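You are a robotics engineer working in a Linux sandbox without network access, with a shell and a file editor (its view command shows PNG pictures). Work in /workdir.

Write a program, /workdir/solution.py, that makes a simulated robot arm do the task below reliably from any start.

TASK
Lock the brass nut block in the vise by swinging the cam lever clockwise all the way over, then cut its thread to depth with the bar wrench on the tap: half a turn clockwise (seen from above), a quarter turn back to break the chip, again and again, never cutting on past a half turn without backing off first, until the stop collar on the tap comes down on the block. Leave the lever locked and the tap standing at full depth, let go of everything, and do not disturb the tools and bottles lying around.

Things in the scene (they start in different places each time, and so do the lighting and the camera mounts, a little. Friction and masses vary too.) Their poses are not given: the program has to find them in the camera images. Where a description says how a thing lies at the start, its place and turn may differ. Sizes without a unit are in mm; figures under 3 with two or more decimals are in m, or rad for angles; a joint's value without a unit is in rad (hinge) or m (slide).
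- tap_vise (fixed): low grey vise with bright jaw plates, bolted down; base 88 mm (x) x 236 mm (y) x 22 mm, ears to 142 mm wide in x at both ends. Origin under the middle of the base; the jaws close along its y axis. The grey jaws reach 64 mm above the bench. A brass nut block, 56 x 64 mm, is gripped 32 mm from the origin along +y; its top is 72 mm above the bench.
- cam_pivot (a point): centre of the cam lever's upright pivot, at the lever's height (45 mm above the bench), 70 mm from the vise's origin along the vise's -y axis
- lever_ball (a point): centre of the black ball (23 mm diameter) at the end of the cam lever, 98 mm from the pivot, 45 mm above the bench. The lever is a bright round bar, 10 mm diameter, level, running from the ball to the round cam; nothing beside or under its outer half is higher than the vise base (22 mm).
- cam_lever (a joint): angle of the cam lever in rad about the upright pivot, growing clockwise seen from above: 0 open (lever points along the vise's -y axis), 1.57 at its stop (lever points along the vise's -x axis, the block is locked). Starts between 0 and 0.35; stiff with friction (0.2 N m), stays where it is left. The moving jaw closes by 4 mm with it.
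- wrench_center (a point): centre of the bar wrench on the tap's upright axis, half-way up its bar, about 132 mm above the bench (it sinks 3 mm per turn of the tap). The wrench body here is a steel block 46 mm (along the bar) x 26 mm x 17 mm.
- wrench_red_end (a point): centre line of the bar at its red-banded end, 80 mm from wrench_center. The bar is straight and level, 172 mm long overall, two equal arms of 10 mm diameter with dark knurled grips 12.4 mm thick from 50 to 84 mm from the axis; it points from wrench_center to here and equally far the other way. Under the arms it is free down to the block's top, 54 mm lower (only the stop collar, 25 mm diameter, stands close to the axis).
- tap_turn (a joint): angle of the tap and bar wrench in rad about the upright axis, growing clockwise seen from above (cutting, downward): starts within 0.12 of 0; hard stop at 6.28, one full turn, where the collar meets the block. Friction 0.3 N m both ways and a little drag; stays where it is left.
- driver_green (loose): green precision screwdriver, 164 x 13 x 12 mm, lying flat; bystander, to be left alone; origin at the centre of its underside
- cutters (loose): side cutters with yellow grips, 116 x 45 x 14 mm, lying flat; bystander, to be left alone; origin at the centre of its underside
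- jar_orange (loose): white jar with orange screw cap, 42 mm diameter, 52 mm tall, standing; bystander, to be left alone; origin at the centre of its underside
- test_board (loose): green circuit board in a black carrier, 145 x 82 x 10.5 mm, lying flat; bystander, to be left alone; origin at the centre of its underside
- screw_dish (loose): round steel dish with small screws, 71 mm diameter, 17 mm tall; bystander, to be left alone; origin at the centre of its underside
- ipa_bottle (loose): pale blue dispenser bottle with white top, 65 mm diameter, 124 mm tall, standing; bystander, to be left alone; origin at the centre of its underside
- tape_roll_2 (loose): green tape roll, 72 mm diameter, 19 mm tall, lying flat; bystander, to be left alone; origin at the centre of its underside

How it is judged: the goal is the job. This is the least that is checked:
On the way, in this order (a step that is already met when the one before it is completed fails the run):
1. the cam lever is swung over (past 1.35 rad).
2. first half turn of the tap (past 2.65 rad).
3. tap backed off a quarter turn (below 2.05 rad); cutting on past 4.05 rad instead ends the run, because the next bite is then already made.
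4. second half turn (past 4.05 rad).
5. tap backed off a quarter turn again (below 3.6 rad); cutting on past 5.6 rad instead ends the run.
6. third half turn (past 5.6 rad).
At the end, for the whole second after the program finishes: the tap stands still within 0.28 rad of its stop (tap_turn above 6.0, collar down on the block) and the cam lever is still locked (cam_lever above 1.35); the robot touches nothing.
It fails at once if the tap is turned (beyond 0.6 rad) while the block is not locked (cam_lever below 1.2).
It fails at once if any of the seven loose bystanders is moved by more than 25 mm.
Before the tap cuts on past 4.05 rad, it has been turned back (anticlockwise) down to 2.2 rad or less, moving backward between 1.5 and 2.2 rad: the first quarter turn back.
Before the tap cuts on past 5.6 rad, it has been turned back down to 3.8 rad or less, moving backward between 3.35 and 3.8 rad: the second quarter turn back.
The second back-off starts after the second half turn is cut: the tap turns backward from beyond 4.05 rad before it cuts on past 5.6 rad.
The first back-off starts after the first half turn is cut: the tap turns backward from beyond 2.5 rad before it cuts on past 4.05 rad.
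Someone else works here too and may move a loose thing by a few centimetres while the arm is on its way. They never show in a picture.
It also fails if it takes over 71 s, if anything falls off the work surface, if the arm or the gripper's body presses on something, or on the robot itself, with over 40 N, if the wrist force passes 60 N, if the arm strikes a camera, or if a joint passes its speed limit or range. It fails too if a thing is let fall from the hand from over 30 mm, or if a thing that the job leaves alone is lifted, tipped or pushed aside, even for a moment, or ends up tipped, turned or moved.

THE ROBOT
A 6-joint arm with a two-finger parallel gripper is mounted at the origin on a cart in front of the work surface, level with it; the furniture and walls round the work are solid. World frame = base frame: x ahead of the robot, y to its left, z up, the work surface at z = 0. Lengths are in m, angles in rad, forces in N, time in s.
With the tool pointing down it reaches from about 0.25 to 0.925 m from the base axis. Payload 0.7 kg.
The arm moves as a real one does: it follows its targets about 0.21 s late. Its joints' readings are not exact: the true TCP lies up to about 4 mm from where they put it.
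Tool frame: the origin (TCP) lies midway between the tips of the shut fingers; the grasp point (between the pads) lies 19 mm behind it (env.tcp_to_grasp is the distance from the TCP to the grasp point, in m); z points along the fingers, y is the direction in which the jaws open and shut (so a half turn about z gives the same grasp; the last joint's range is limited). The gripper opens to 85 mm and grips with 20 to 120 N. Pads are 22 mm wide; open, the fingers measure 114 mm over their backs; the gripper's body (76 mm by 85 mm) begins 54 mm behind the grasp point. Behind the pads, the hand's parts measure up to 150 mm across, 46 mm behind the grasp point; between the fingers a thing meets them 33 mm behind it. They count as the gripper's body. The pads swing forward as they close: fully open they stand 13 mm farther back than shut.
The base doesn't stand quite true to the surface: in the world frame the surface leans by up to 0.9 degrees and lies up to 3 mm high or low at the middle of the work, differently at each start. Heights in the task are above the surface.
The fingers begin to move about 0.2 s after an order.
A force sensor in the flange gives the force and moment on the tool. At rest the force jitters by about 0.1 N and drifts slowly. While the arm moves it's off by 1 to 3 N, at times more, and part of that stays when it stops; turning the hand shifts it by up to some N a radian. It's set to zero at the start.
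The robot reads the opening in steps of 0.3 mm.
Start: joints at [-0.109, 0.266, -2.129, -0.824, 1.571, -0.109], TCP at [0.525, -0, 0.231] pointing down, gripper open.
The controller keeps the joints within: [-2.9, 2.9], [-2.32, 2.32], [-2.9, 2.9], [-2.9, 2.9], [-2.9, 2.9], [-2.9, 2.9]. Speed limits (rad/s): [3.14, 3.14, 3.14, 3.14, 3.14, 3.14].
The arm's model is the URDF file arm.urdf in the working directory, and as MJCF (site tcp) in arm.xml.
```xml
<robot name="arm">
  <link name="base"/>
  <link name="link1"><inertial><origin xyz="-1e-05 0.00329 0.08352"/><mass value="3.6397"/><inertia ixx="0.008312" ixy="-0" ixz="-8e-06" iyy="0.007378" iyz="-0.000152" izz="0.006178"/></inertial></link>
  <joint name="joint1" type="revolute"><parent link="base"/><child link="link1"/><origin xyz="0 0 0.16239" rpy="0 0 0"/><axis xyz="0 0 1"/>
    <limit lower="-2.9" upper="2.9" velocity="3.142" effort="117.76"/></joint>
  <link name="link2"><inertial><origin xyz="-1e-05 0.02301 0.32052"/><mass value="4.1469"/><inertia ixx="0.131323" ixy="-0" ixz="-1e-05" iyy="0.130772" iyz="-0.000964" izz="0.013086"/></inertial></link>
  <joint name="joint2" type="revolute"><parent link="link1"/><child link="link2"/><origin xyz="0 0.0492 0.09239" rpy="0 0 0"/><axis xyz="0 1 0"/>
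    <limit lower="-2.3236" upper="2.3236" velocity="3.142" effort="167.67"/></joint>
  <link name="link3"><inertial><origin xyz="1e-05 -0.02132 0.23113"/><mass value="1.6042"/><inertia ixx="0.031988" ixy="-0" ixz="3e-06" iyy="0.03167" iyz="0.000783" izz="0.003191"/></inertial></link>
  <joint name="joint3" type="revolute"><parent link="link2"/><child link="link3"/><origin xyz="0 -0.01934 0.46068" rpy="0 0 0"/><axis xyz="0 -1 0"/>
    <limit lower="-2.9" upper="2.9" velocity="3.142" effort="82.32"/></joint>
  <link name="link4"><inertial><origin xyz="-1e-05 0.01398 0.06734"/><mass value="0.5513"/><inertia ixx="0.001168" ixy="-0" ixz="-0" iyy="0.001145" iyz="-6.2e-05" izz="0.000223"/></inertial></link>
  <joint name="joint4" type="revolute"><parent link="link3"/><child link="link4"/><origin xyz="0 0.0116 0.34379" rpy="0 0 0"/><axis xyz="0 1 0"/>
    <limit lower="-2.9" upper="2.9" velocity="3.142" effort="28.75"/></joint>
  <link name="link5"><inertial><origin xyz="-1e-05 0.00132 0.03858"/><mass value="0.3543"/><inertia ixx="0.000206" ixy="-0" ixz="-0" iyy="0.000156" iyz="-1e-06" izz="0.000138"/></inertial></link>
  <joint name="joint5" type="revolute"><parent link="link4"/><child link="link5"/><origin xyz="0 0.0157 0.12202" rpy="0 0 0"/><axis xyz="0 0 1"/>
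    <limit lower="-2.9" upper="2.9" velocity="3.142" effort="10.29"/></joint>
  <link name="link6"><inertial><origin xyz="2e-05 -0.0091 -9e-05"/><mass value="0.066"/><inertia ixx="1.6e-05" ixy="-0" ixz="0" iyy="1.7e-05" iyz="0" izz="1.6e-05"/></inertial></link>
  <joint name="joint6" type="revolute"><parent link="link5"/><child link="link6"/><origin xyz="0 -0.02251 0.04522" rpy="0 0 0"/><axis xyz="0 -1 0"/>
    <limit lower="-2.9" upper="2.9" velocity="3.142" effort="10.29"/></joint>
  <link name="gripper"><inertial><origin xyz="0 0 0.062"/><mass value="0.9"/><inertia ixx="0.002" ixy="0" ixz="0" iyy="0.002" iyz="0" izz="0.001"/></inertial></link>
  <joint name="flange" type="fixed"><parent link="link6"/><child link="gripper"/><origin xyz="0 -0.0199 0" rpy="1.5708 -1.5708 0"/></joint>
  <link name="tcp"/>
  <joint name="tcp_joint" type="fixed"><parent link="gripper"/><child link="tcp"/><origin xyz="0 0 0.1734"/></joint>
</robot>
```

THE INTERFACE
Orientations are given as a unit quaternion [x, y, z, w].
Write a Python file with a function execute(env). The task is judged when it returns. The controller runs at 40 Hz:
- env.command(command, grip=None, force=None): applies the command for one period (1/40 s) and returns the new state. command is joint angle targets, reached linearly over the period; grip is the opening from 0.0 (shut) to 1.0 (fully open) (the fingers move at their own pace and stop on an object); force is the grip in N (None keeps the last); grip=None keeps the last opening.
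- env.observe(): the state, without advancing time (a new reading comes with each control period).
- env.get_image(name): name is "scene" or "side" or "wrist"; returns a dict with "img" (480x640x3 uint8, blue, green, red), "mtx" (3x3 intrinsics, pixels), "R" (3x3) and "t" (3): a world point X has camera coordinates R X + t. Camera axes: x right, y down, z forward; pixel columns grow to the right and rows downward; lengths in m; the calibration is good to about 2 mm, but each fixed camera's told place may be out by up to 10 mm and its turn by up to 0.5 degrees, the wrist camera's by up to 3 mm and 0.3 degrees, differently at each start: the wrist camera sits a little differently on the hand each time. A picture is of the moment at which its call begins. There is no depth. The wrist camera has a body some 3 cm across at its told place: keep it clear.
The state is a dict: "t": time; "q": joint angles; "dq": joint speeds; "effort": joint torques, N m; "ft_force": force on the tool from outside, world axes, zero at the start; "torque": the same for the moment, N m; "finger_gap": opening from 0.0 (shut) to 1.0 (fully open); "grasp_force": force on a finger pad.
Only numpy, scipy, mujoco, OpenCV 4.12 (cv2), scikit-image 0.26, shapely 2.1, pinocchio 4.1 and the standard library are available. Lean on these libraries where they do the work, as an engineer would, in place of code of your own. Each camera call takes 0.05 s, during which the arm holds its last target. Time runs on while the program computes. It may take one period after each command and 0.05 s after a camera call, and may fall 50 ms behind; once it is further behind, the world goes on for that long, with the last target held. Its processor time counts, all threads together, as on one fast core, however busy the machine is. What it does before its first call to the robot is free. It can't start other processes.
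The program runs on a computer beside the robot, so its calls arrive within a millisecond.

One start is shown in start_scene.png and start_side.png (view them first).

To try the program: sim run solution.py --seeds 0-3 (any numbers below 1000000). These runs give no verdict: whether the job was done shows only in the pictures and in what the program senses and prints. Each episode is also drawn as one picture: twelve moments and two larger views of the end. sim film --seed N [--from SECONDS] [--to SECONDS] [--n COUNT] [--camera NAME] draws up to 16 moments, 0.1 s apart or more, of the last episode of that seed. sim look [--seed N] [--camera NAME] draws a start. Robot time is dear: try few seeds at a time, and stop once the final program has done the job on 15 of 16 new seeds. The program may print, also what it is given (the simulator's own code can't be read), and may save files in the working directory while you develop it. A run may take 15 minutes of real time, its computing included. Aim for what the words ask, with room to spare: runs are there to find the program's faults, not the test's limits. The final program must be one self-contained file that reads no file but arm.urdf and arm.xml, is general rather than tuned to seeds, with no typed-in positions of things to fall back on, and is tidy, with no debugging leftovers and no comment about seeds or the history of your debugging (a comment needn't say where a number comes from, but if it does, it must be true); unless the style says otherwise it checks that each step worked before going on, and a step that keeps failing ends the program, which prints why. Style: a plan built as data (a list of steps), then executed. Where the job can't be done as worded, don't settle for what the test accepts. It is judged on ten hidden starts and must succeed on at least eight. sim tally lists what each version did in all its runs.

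```bash
cd /workdir; ls -la; cat arm.xml; sim --help; nproc
```

View /workdir/start_scene.png

View /workdir/start_side.png

```text
total 912
drwxr-xr-x  3 agent agent   4096 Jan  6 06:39 .
drwxr-xr-x 23 root  root    4096 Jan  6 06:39 ..
-rw-r--r--  1 agent agent   3029 Jan  1  1970 arm.urdf
-rw-r--r--  1 agent agent   2070 Jan  1  1970 arm.xml
drwxr-xr-x  2 agent agent   4096 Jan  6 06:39 pics
-rw-r--r--  1 agent agent 485197 Jan  1  1970 start_scene.png
-rw-r--r--  1 agent agent 422933 Jan  1  1970 start_side.png
<mujoco model="arm">
  <compiler angle="radian" eulerseq="XYZ"/>
  <worldbody>
    <body name="link1" pos="0 0 0.16239" euler="0 0 0">
      <joint name="joint1" axis="0 0 1" range="-2.9 2.9" armature="2.61"/>
      <inertial pos="-1e-05 0.00329 0.08352" mass="3.6397" fullinertia="0.008312 0.007378 0.006178 -0 -8e-06 -0.000152"/>
      <body name="link2" pos="0 0.0492 0.09239" euler="0 0 0">
        <joint name="joint2" axis="0 1 0" range="-2.3236 2.3236" armature="4.22"/>
        <inertial pos="-1e-05 0.02301 0.32052" mass="4.1469" fullinertia="0.131323 0.130772 0.013086 -0 -1e-05 -0.000964"/>
        <body name="link3" pos="0 -0.01934 0.46068" euler="0 0 0">
          <joint name="joint3" axis="0 -1 0" range="-2.9 2.9" armature="0.944"/>
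          <inertial pos="1e-05 -0.02132 0.23113" mass="1.6042" fullinertia="0.031988 0.03167 0.003191 -0 3e-06 0.000783"/>
          <body name="link4" pos="0 0.0116 0.34379" euler="0 0 0">
            <joint name="joint4" axis="0 1 0" range="-2.9 2.9" armature="0.153"/>
            <inertial pos="-1e-05 0.01398 0.06734" mass="0.5513" fullinertia="0.001168 0.001145 0.000223 -0 -0 -6.2e-05"/>
            <body name="link5" pos="0 0.0157 0.12202" euler="0 0 0">
              <joint name="joint5" axis="0 0 1" range="-2.9 2.9" armature="0.0351"/>
              <inertial pos="-1e-05 0.00132 0.03858" mass="0.3543" fullinertia="0.000206 0.000156 0.000138 -0 -0 -1e-06"/>
              <body name="link6" pos="0 -0.02251 0.04522" euler="0 0 0">
                <joint name="joint6" axis="0 -1 0" range="-2.9 2.9" armature="0.0277"/>
                <inertial pos="2e-05 -0.0091 -9e-05" mass="0.066" fullinertia="1.6e-05 1.7e-05 1.6e-05 -0 0 0"/>
                <body name="gripper" pos="0 -0.0199 0" euler="1.5708 -1.5708 0">
                  <inertial pos="0 0 0.062" mass="0.9" diaginertia="0.002 0.002 0.001"/>
                  <site name="tcp" pos="0 0 0.1734"/>
                </body>
              </body>
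            </body>
          </body>
        </body>
      </body>
    </body>
  </worldbody>
</mujoco>usage: sim [-h] {run,look,film,tally} ...

positional arguments:
  {run,look,film,tally}

options:
  -h, --help            show this help message and exit
4
```

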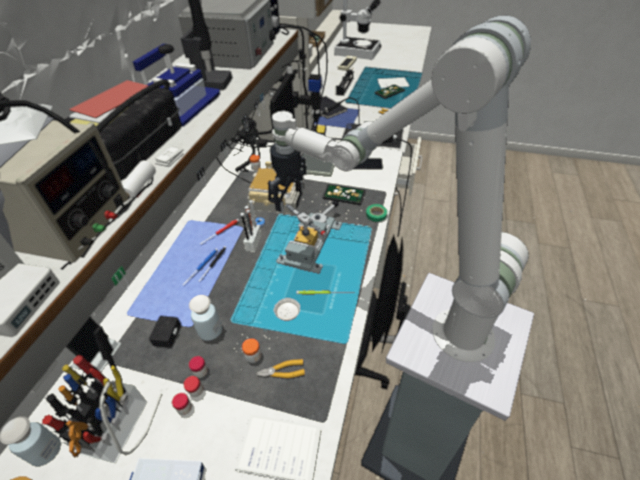

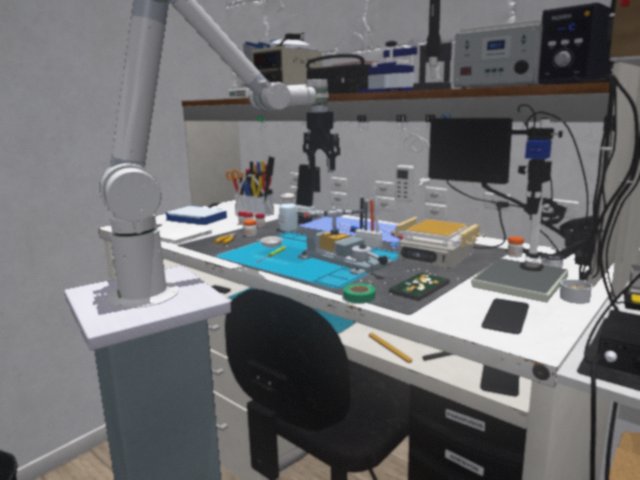

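```bash
cd /workdir; sim run -h; sim look -h; sim film -h; for s in 0 1 2 3 4 5; do sim look --seed $s --camera wrist; done; ls pics
```

```text
usage: sim run [-h] [--seeds SEEDS] [--film] program

positional arguments:
  program

options:
  -h, --help     show this help message and exit
  --seeds SEEDS
  --film
usage: sim look [-h] [--seed SEED] [--camera CAMERA]

options:
  -h, --help       show this help message and exit
  --seed SEED
  --camera CAMERA
usage: sim film [-h] [--seed SEED] [--from START] [--to STOP] [--n N]
                [--camera CAMERA]

options:
  -h, --help       show this help message and exit
  --seed SEED
  --from START
  --to STOP
  --n N
  --camera CAMERA
picture: /workdir/pics/look_1.png
picture: /workdir/pics/look_2.png
picture: /workdir/pics/look_3.png
picture: /workdir/pics/look_4.png
picture: /workdir/pics/look_5.png
picture: /workdir/pics/look_6.png
look_1.png
look_2.png
look_3.png
look_4.png
look_5.png
look_6.png
```

```bash
cd /workdir; python3 -c "
import cv2,numpy as np
im=[cv2.imread(f'pics/look_{i}.png') for i in range(1,7)]
print(im[0].shape)
cv2.imwrite('m.png',np.vstack([np.hstack(im[:3]),np.hstack(im[3:])]))"
```

View /workdir/m.png

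```text
(480, 640, 3)
```

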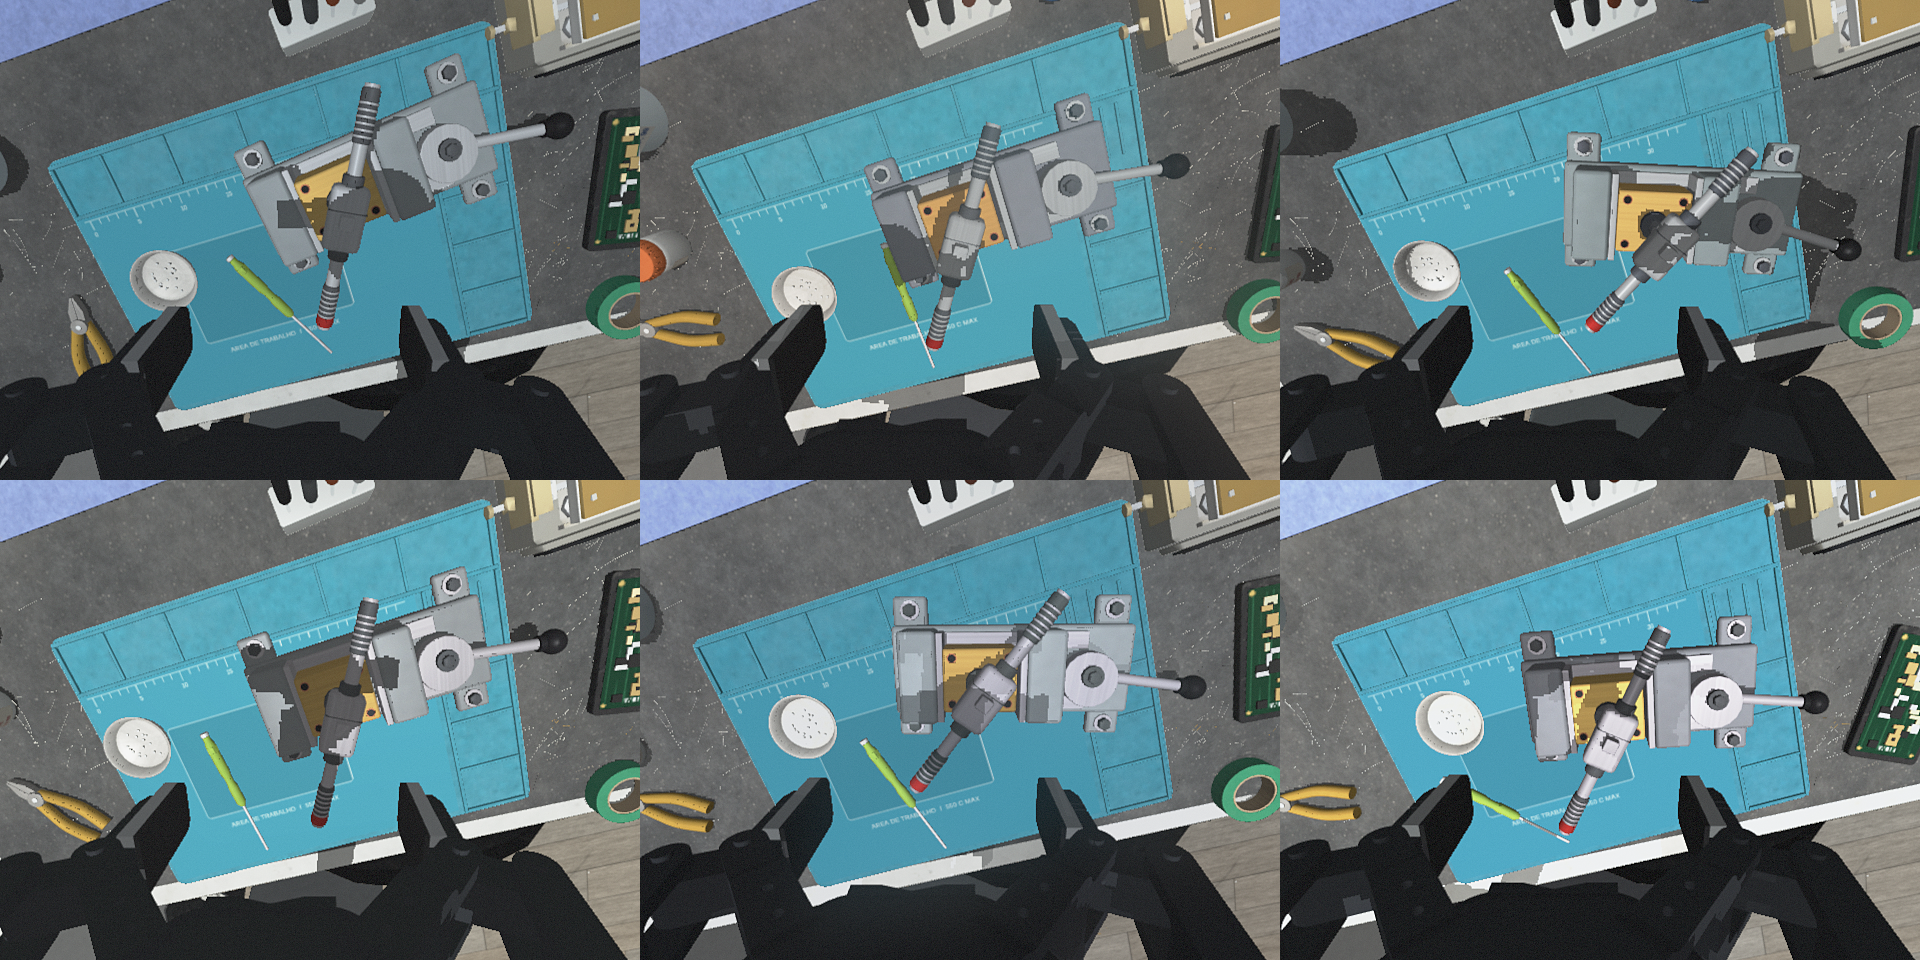

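```bash
cd /workdir; mkdir -p data; cat > probe.py <<'E'
import numpy as np, mujoco, pickle, time, os
from scipy.spatial.transform import Rotation as Rot
m=mujoco.MjModel.from_xml_path('arm.xml'); d=mujoco.MjData(m)
def fk(q):
    d.qpos[:]=q; mujoco.mj_kinematics(m,d); mujoco.mj_comPos(m,d)
    return d.site_xpos[0].copy(), d.site_xmat[0].reshape(3,3).copy()
def ik(p,R,q):
    q=np.array(q,float); J=np.zeros((6,6))
    for _ in range(50):
        p0,R0=fk(q); e=np.r_[p-p0,Rot.from_matrix(R@R0.T).as_rotvec()]
        if np.abs(e).max()<1e-6: break
        mujoco.mj_jacSite(m,d,J[:3],J[3:],0); s=np.linalg.solve(J,e); q+=s*min(1,0.3/np.abs(s).max())
    return q
def execute(env):
    s=env.observe(); q=np.array(s['q']); p0,R0=fk(q); print(p0,R0.round(3),s)
    views=[];log=[]
    def snap():
        im=env.get_image('wrist'); s=env.observe(); p,R=fk(s['q'])
        c=-im['R'].T@im['t']; print('cam in hand',(R.T@(c-p)).round(5),Rot.from_matrix(R.T@im['R'].T).as_rotvec().round(4))
        views.append((im,s)); return im
    im=snap(); print(im['mtx'],im['R'])
    for n in('scene','side'):
        i=env.get_image(n); print(n,-i['R'].T@i['t'])
    for p,q6 in [((.5,-.06,.23),-0.1),((.51,0,.22),-1.4),((.52,0,.22),-2.7),((.51,0,.18),-2.7),((.51,0,.18),0.4)]:
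        q1=ik(np.array(p),R0,np.r_[q[:5],0]); q1[5]=q6
        n=int(40*max(.6,np.abs(q1-q).max()/1.4))
        for k in range(1,n+25):
            u=min(1,k/n); u=u*u*(3-2*u); c=q+(q1-q)*u; s=env.command(c); log.append((c,s))
        q=q1; snap()
    pickle.dump((views,log),open('data/probe_%d.pkl'%len(os.listdir('data')),'wb'))
E
sim run probe.py --seeds 2-3; for s in 6 7 8 9 10 11 12 13 14 15 16 17; do sim look --seed $s --camera wrist >/dev/null; done; ls pics data
```

```text
seed 2: ran (9.95 s)
  peaks (forces smoothed over 0.04 s; joint_speed as a share of its limit): {'wrist_N': 0.77, 'joint_speed': 0.65}
  printed:
    [5.24689796e-01 5.40945238e-05 2.30792702e-01] [[ 1.     0.    -0.001]
     [ 0.    -1.     0.   ]
     [-0.001 -0.    -1.   ]] {'t': 0.0, 'q': array([-0.10904871,  0.26622164, -2.12903956, -0.82312991,  1.57078035,
           -0.10906089]), 'dq': array([-0.00051784, -0.00071268,  0.00105744,  0.00093659,  0.0010515 ,
           -0.00138104]), 'effort': array([-1.61175446e-01, -1.66934931e+01,  1.13068179e+01, -2.51887521e+00,
           -1.08325307e-02, -8.96157852e-03]), 'ft_force': array([0., 0., 0.]), 'torque': array([-0.00011032,  0.00104407,  0.00078733]), 'grasp_force': 0.0, 'finger_gap': 0.9985011709601873}
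    cam in hand [ 0.07768  0.01362 -0.14116] [-0.2409 -0.241   1.5577]
    [[357.10270302   0.         325.26774149]
     [  0.         357.10270302 235.89752505]
     [  0.           0.           1.        ]] [[-3.11960509e-04 -9.99999937e-01 -1.66824521e-04]
     [-9.52854594e-01  2.46633923e-04  3.03427195e-01]
     [-3.03427135e-01  2.53616814e-04 -9.52854611e-01]]
    scene [0.02532033 0.6636232  0.93526851]
    side [-0.26014893 -1.10237787  0.39943557]
    cam in hand [ 0.0777   0.01357 -0.14118] [-0.2409 -0.2409  1.5576]
    cam in hand [ 0.07744  0.01367 -0.14134] [-0.241  -0.2408  1.5585]
    cam in hand [ 0.07768  0.0136  -0.14117] [-0.241  -0.241   1.5579]
    cam in hand [ 0.07764  0.0136  -0.14121] [-0.241  -0.241   1.5577]
    cam in hand [ 0.07769  0.01357 -0.14117] [-0.2409 -0.2409  1.5575]
seed 3: ran (9.95 s)
  peaks (forces smoothed over 0.04 s; joint_speed as a share of its limit): {'wrist_N': 0.76, 'joint_speed': 0.65}
  printed:
    [5.24680616e-01 5.28987806e-05 2.30782280e-01] [[ 1.     0.    -0.001]
     [ 0.    -1.     0.   ]
     [-0.001 -0.    -1.   ]] {'t': 0.0, 'q': array([-0.10908238,  0.26622361, -2.12906544, -0.82313569,  1.57085158,
           -0.10910085]), 'dq': array([-6.72349720e-04,  7.84526578e-04,  1.32843291e-05,  1.29421550e-03,
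           -1.07002654e-03, -6.62296945e-04]), 'effort': array([-3.75484049e-02, -1.69607116e+01,  1.11815880e+01, -2.49315977e+00,
           -9.16389793e-04, -1.78095711e-03]), 'ft_force': array([0., 0., 0.]), 'torque': array([-0.0056577 ,  0.00088615,  0.00431301]), 'grasp_force': 0.0, 'finger_gap': 0.9985011709601873}
    cam in hand [ 0.07768  0.01359 -0.14117] [-0.2409 -0.241   1.5576]
    [[357.10270302   0.         325.26774149]
     [  0.         357.10270302 235.89752505]
     [  0.           0.           1.        ]] [[-3.16452412e-04 -9.99999936e-01 -1.65037058e-04]
     [-9.52854266e-01  2.51456146e-04  3.03428221e-01]
     [-3.03428160e-01  2.53276857e-04 -9.52854285e-01]]
    scene [0.02477295 0.68188528 0.9286659 ]
    side [-0.2893964  -1.10055389  0.39240409]
    cam in hand [ 0.07772  0.01354 -0.14118] [-0.2408 -0.2409  1.5575]
    cam in hand [ 0.0774   0.0137  -0.14137] [-0.241  -0.2407  1.5585]
    cam in hand [ 0.07767  0.01361 -0.14116] [-0.241  -0.2411  1.5579]
    cam in hand [ 0.07768  0.01361 -0.14121] [-0.241  -0.241   1.5576]
    cam in hand [ 0.0777   0.0136  -0.14117] [-0.2409 -0.2409  1.5575]
seed 2 drawn, picture: /workdir/pics/film_2_2.png
seed 3 drawn, picture: /workdir/pics/film_2_3.png
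2 run
data:
probe_0.pkl
probe_1.pkl

pics:
film_2_2.png
film_2_3.png
look_1.png
look_10.png
look_11.png
look_12.png
look_13.png
look_14.png
look_15.png
look_16.png
look_17.png
look_18.png
look_2.png
look_3.png
look_4.png
look_5.png
look_6.png
look_7.png
look_8.png
look_9.png
```

```bash
cd /workdir; python3 -c "
import cv2,numpy as np,pickle
im=[cv2.imread(f'pics/look_{i}.png') for i in range(7,19)]
cv2.imwrite('m.png',cv2.resize(np.vstack([np.hstack(im[i:i+4]) for i in (0,4,8)]),None,fx=.75,fy=.75,interpolation=cv2.INTER_AREA))
v,log=pickle.load(open('data/probe_0.pkl','rb'))
im=[a['img'] for a,b in v]
cv2.imwrite('m2.png',np.vstack([np.hstack(im[:3]),np.hstack(im[3:])]))
np.set_printoptions(precision=4,suppress=True,linewidth=200)
for c,s in log[40:120:3]: print(round(s['t'],3),c[5].round(3),s['q'][5].round(3),(s['q']-c)[:5],s['ft_force'],s['torque'])
for a,s in v: print(s['ft_force'],s['torque'])
"
```

View /workdir/m.png

View /workdir/m2.png

View /workdir/pics/film_2_2.png

```text
1.175 -0.1 -0.1 [0.0008 0.0002 0.0004 0.0002 0.0001] [ 0.4951 -0.261  -1.1206] [-0.0061  0.0088  0.005 ]
1.25 -0.1 -0.1 [0.0006 0.0002 0.0002 0.0001 0.0002] [ 0.3512 -0.3334 -0.8858] [-0.0012  0.0047  0.0069]
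1.325 -0.1 -0.1 [0.0006 0.0002 0.0001 0.     0.0001] [ 0.0801 -0.2194 -0.7906] [-0.0072  0.0026  0.0036]
1.45 -0.111 -0.1 [-0.0006 -0.0002  0.      0.0002  0.0001] [ 0.452  -0.3495 -0.7698] [-0.0056  0.0102 -0.0031]
1.525 -0.165 -0.1 [-0.0057 -0.0015 -0.0001  0.0014  0.0001] [ 0.2005 -0.6201 -0.9625] [-0.0052 -0.0015 -0.003 ]
1.6 -0.256 -0.118 [-0.0142 -0.0037 -0.0003  0.0031  0.0001] [-0.3022 -0.6923 -0.0044] [-0.     -0.0047 -0.0115]
1.675 -0.376 -0.16 [-0.0251 -0.0066 -0.0005  0.0048  0.0001] [ 0.0946 -0.584  -0.5294] [-0.0253  0.0104  0.    ]
1.75 -0.518 -0.231 [-0.034  -0.01   -0.0007  0.0064  0.0001] [ 0.3924 -1.4127  0.3399] [-0.0191  0.0136 -0.0141]
1.825 -0.671 -0.33 [-0.0399 -0.0137 -0.001   0.0076  0.    ] [-0.4631 -0.8418 -0.2292] [-0.0138  0.0218 -0.0048]
1.9 -0.829 -0.452 [-0.0434 -0.0164 -0.0013  0.0082  0.    ] [-0.5011 -1.3186 -1.9386] [-0.0117  0.0238 -0.0077]
1.975 -0.982 -0.59 [-0.0448 -0.0173 -0.0016  0.0086  0.    ] [-0.3468 -1.2332 -0.0585] [-0.0128  0.0202 -0.0031]
2.05 -1.124 -0.736 [-0.0442 -0.0171 -0.0018  0.0086  0.    ] [-2.5747 -0.0718 -0.8598] [-0.0095  0.0234 -0.    ]
2.125 -1.244 -0.883 [-0.0415 -0.0164 -0.0021  0.0079 -0.    ] [-1.7464 -0.2921  0.222 ] [-0.0033  0.0244  0.008 ]
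2.2 -1.335 -1.023 [-0.0368 -0.0152 -0.0022  0.007  -0.    ] [-1.9219  0.8972 -0.8448] [-0.0033  0.0348  0.0146]
2.275 -1.389 -1.147 [-0.03   -0.0134 -0.0023  0.0054 -0.0001] [-0.6744  0.4521 -0.9389] [0.0088 0.0402 0.0043]
2.35 -1.4 -1.248 [-0.0213 -0.0112 -0.0024  0.0034 -0.0001] [-1.5482  1.0952 -0.7275] [0.0174 0.0359 0.0178]
2.425 -1.4 -1.317 [-0.0148 -0.0094 -0.0023  0.0018 -0.    ] [-1.9362 -0.6898 -0.1499] [-0.0006  0.0371  0.0235]
2.5 -1.4 -1.356 [-0.011  -0.0084 -0.0024  0.0009  0.    ] [-2.3756 -0.5366 -0.7891] [0.0104 0.032  0.0118]
2.575 -1.4 -1.378 [-0.009  -0.0079 -0.0024  0.0004 -0.    ] [-2.6553 -0.2843 -0.5202] [-0.0137  0.0446  0.0165]
2.65 -1.4 -1.389 [-0.007  -0.0064 -0.0023  0.0001 -0.    ] [-2.3281 -0.0298 -1.1232] [-0.0113  0.042   0.0155]
2.725 -1.4 -1.394 [-0.005  -0.0045 -0.0023  0.0002  0.    ] [-2.1807 -0.2816 -0.9611] [-0.0099  0.034   0.0191]
2.8 -1.4 -1.397 [-0.0034 -0.0028 -0.0023  0.0001 -0.0001] [-2.2009 -0.9751 -0.702 ] [-0.0093  0.0419  0.019 ]
2.875 -1.4 -1.399 [-0.0021 -0.0017 -0.0023  0.     -0.0001] [-2.1371 -0.944  -0.2376] [-0.0088  0.0283  0.0225]
3.0 -1.403 -1.399 [-0.0008 -0.0007 -0.0024  0.     -0.    ] [-2.3213 -0.5579 -0.6306] [-0.0086  0.0273  0.0233]
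3.075 -1.442 -1.401 [-0.0005 -0.0009 -0.0032 -0.0003 -0.    ] [-2.477  -0.6698 -0.3687] [-0.01    0.0274  0.0134]
3.15 -1.522 -1.411 [-0.0003 -0.0017 -0.0046 -0.0009 -0.0001] [-2.4698 -0.3832 -0.4227] [-0.0033  0.0316  0.0153]
3.225 -1.634 -1.444 [-0.0004 -0.0027 -0.0056 -0.0017 -0.    ] [-2.4365 -1.2465 -0.4486] [-0.0157  0.0329  0.0121]
[ 0.0452 -0.0751  0.1935] [ 0.0057 -0.0001  0.0013]
[ 0.5181 -0.356  -1.0237] [-0.0034  0.0011 -0.0039]
[-2.0881 -0.585  -0.7858] [-0.0012  0.0264  0.0172]
[-3.9738 -2.3213 -0.2303] [-0.0182  0.0519  0.037 ]
[-2.4177 -2.3071 -0.3999] [-0.0315  0.0259  0.0243]
[ 0.4966 -1.2304 -0.7783] [-0.0145 -0.0036 -0.0054]
```

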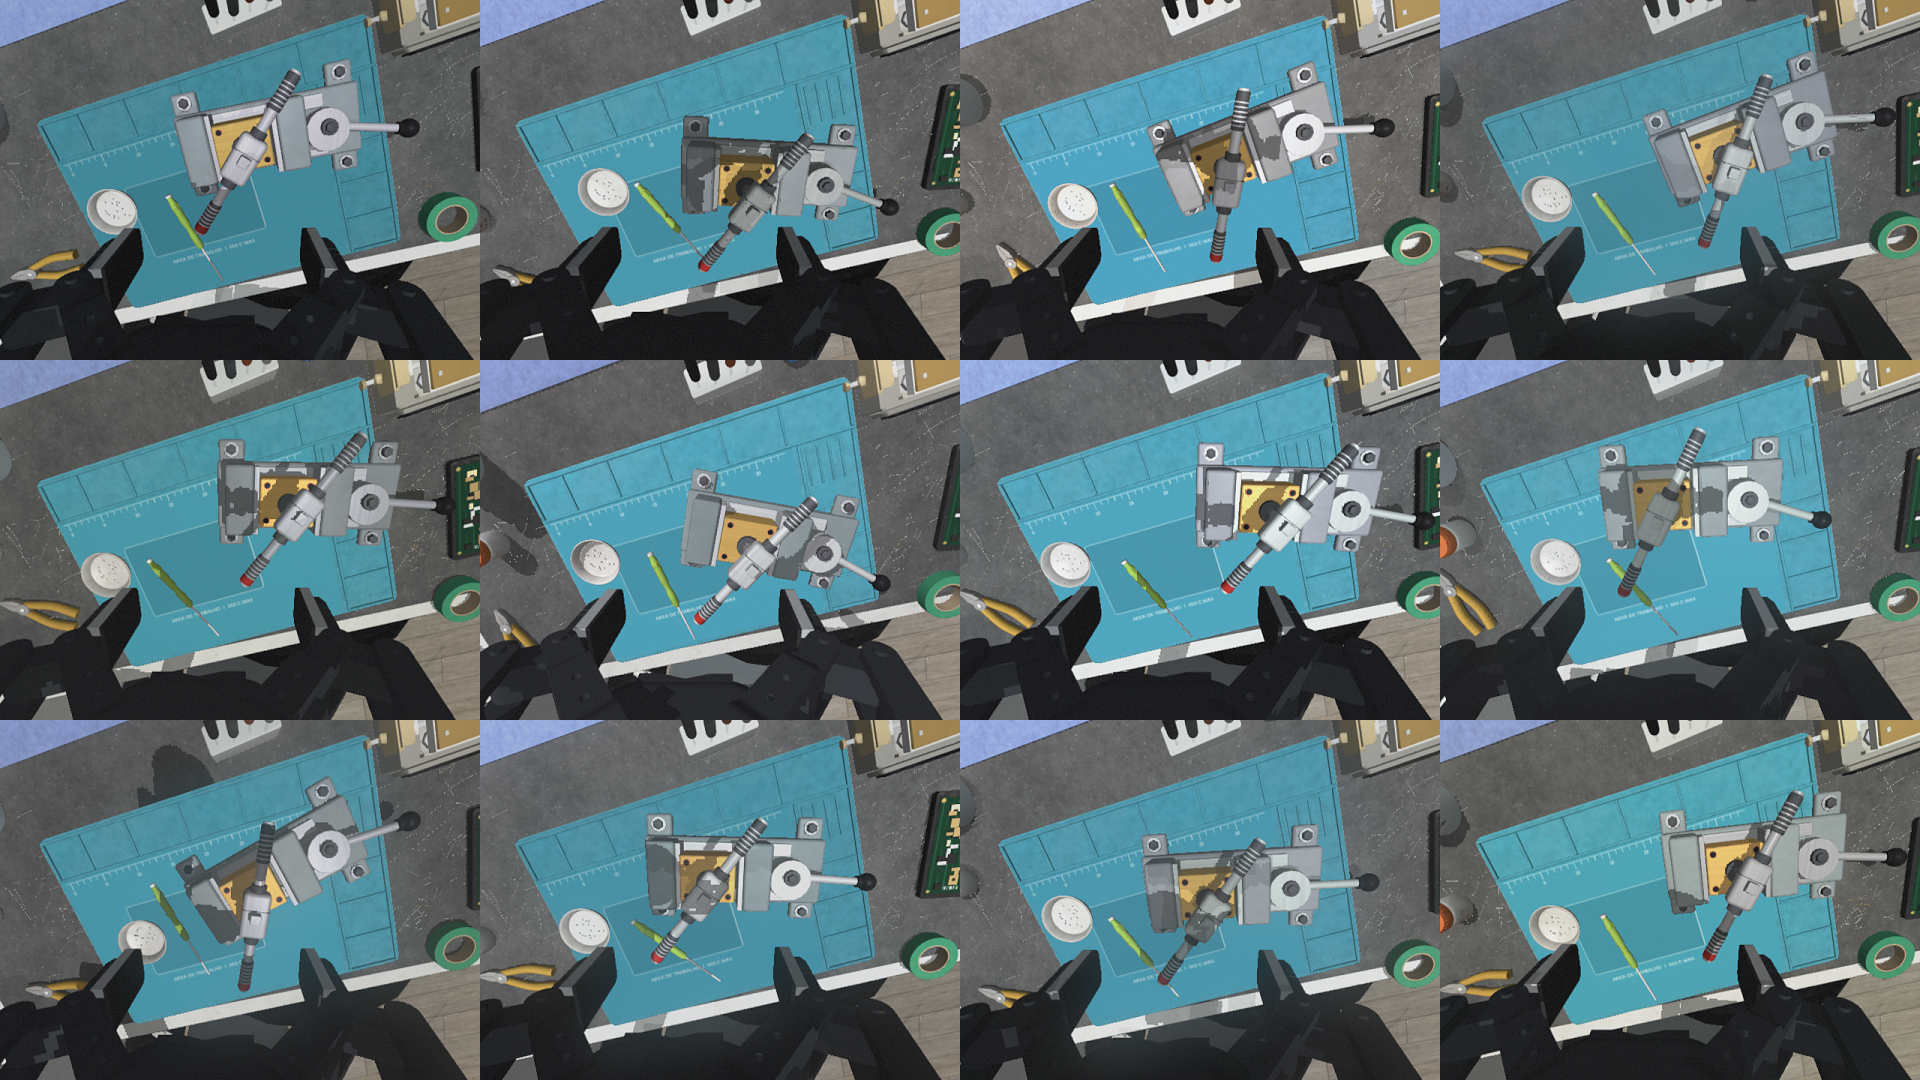

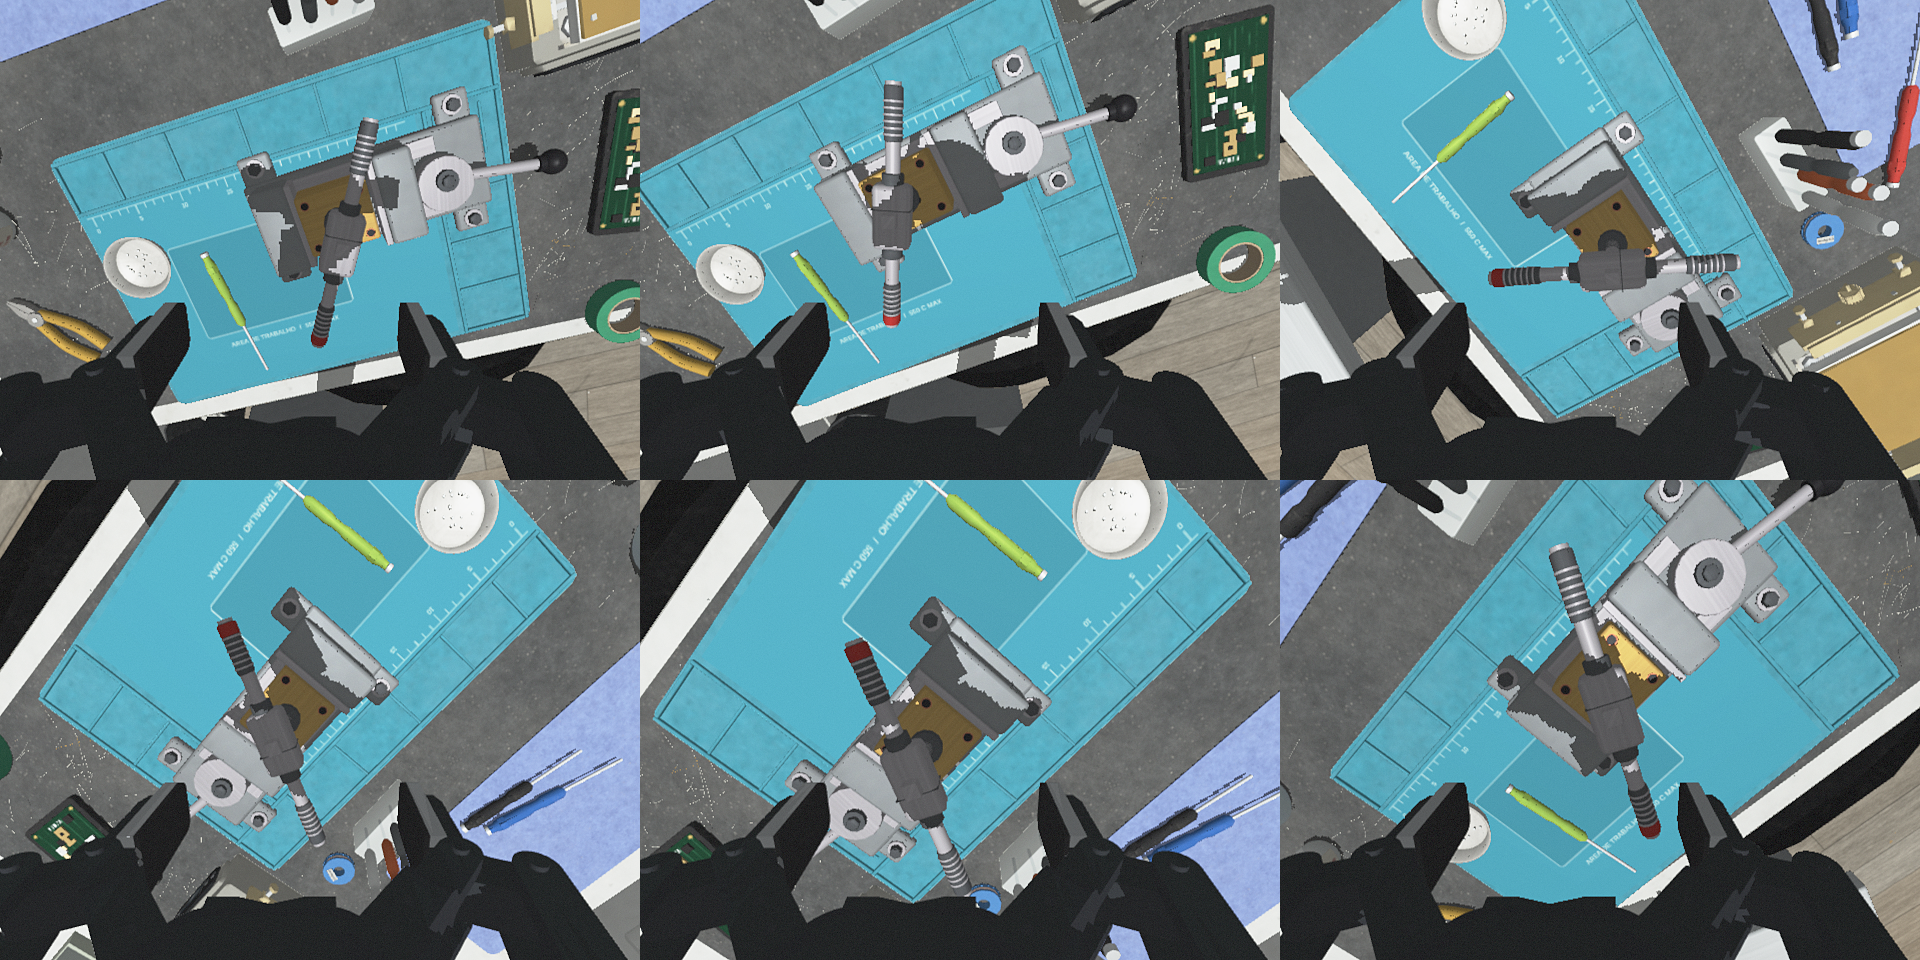

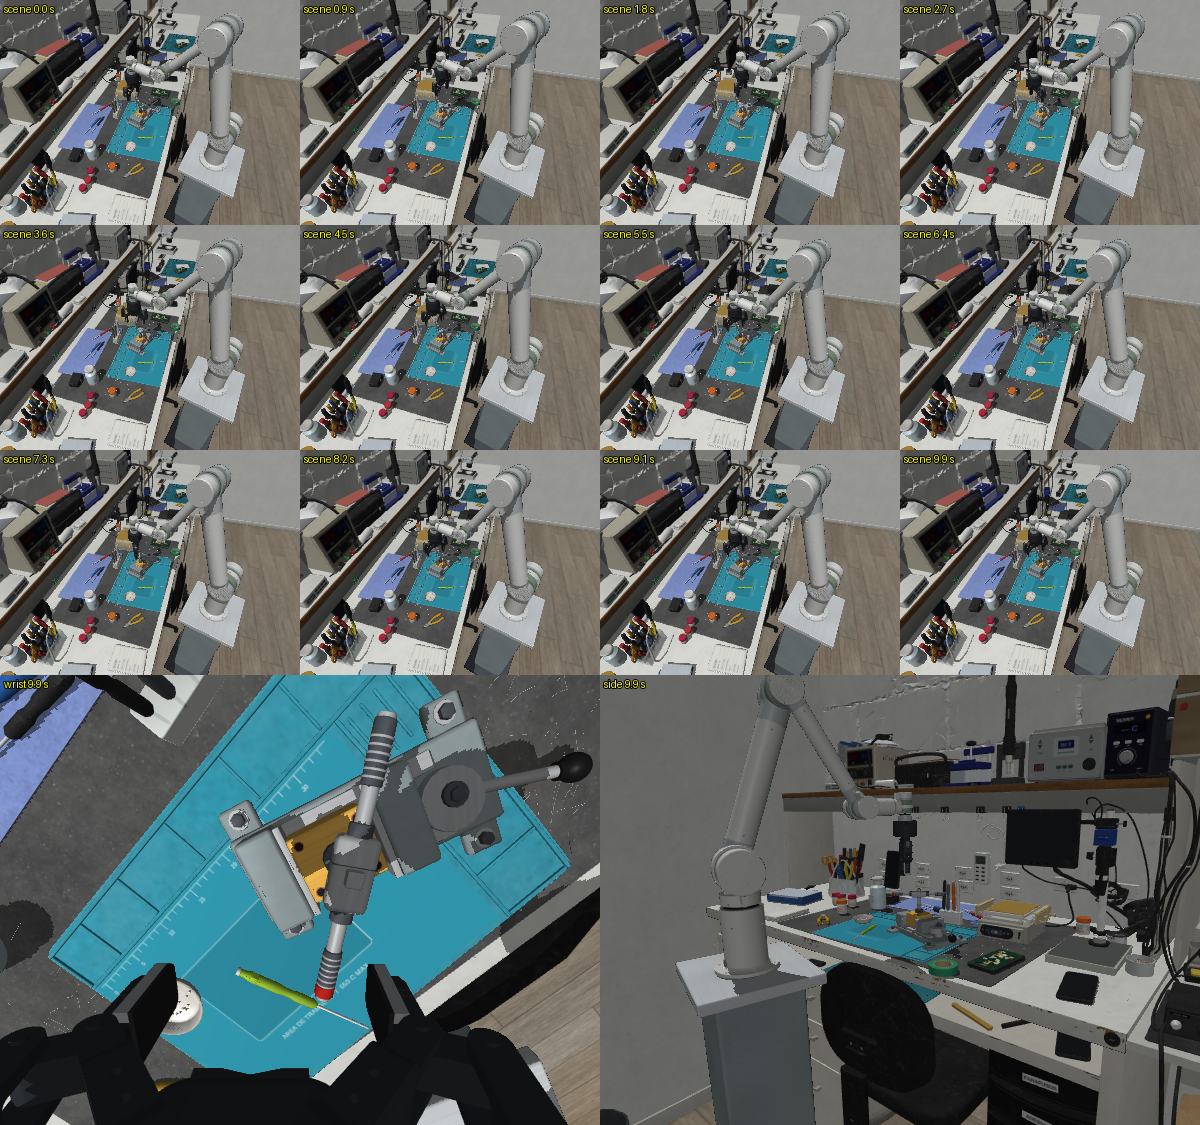

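```bash
cd /workdir; cat > rect.py <<'E'
import cv2,numpy as np,pickle
def rect(im,c,yaw,z,w,h,s):
    u,v=np.meshgrid(np.arange(w),np.arange(h))
    ly=-(u-w/2)*s; lx=-(v-h/2)*s
    X=np.stack([c[0]+np.cos(yaw)*lx-np.sin(yaw)*ly,c[1]+np.sin(yaw)*lx+np.cos(yaw)*ly,np.full(u.shape,z)],-1)
    P=(X@im['R'].T+im['t'])@im['mtx'].T
    return cv2.remap(im['img'],(P[...,0]/P[...,2]).astype('f'),(P[...,1]/P[...,2]).astype('f'),cv2.INTER_CUBIC)
if __name__=='__main__':
    v,_=pickle.load(open('data/probe_0.pkl','rb')); v2,_=pickle.load(open('data/probe_1.pkl','rb'))
    a=[cv2.resize(v[5][0]['img'][0:400,180:600],None,fx=2.3,fy=2.3,interpolation=cv2.INTER_CUBIC),cv2.resize(v2[2][0]['img'][40:440,140:560],None,fx=2.3,fy=2.3,interpolation=cv2.INTER_CUBIC)]
    cv2.imwrite('m.png',np.hstack(a))
    cv2.imwrite('m2.png',np.vstack([np.hstack([rect(w[i][0],(.51,0),0,.132,380,600,.0004) for i in (0,2,3,4,5)]) for w in (v,v2)]))
E
python3 rect.py
```

View /workdir/m.png

View /workdir/m2.png

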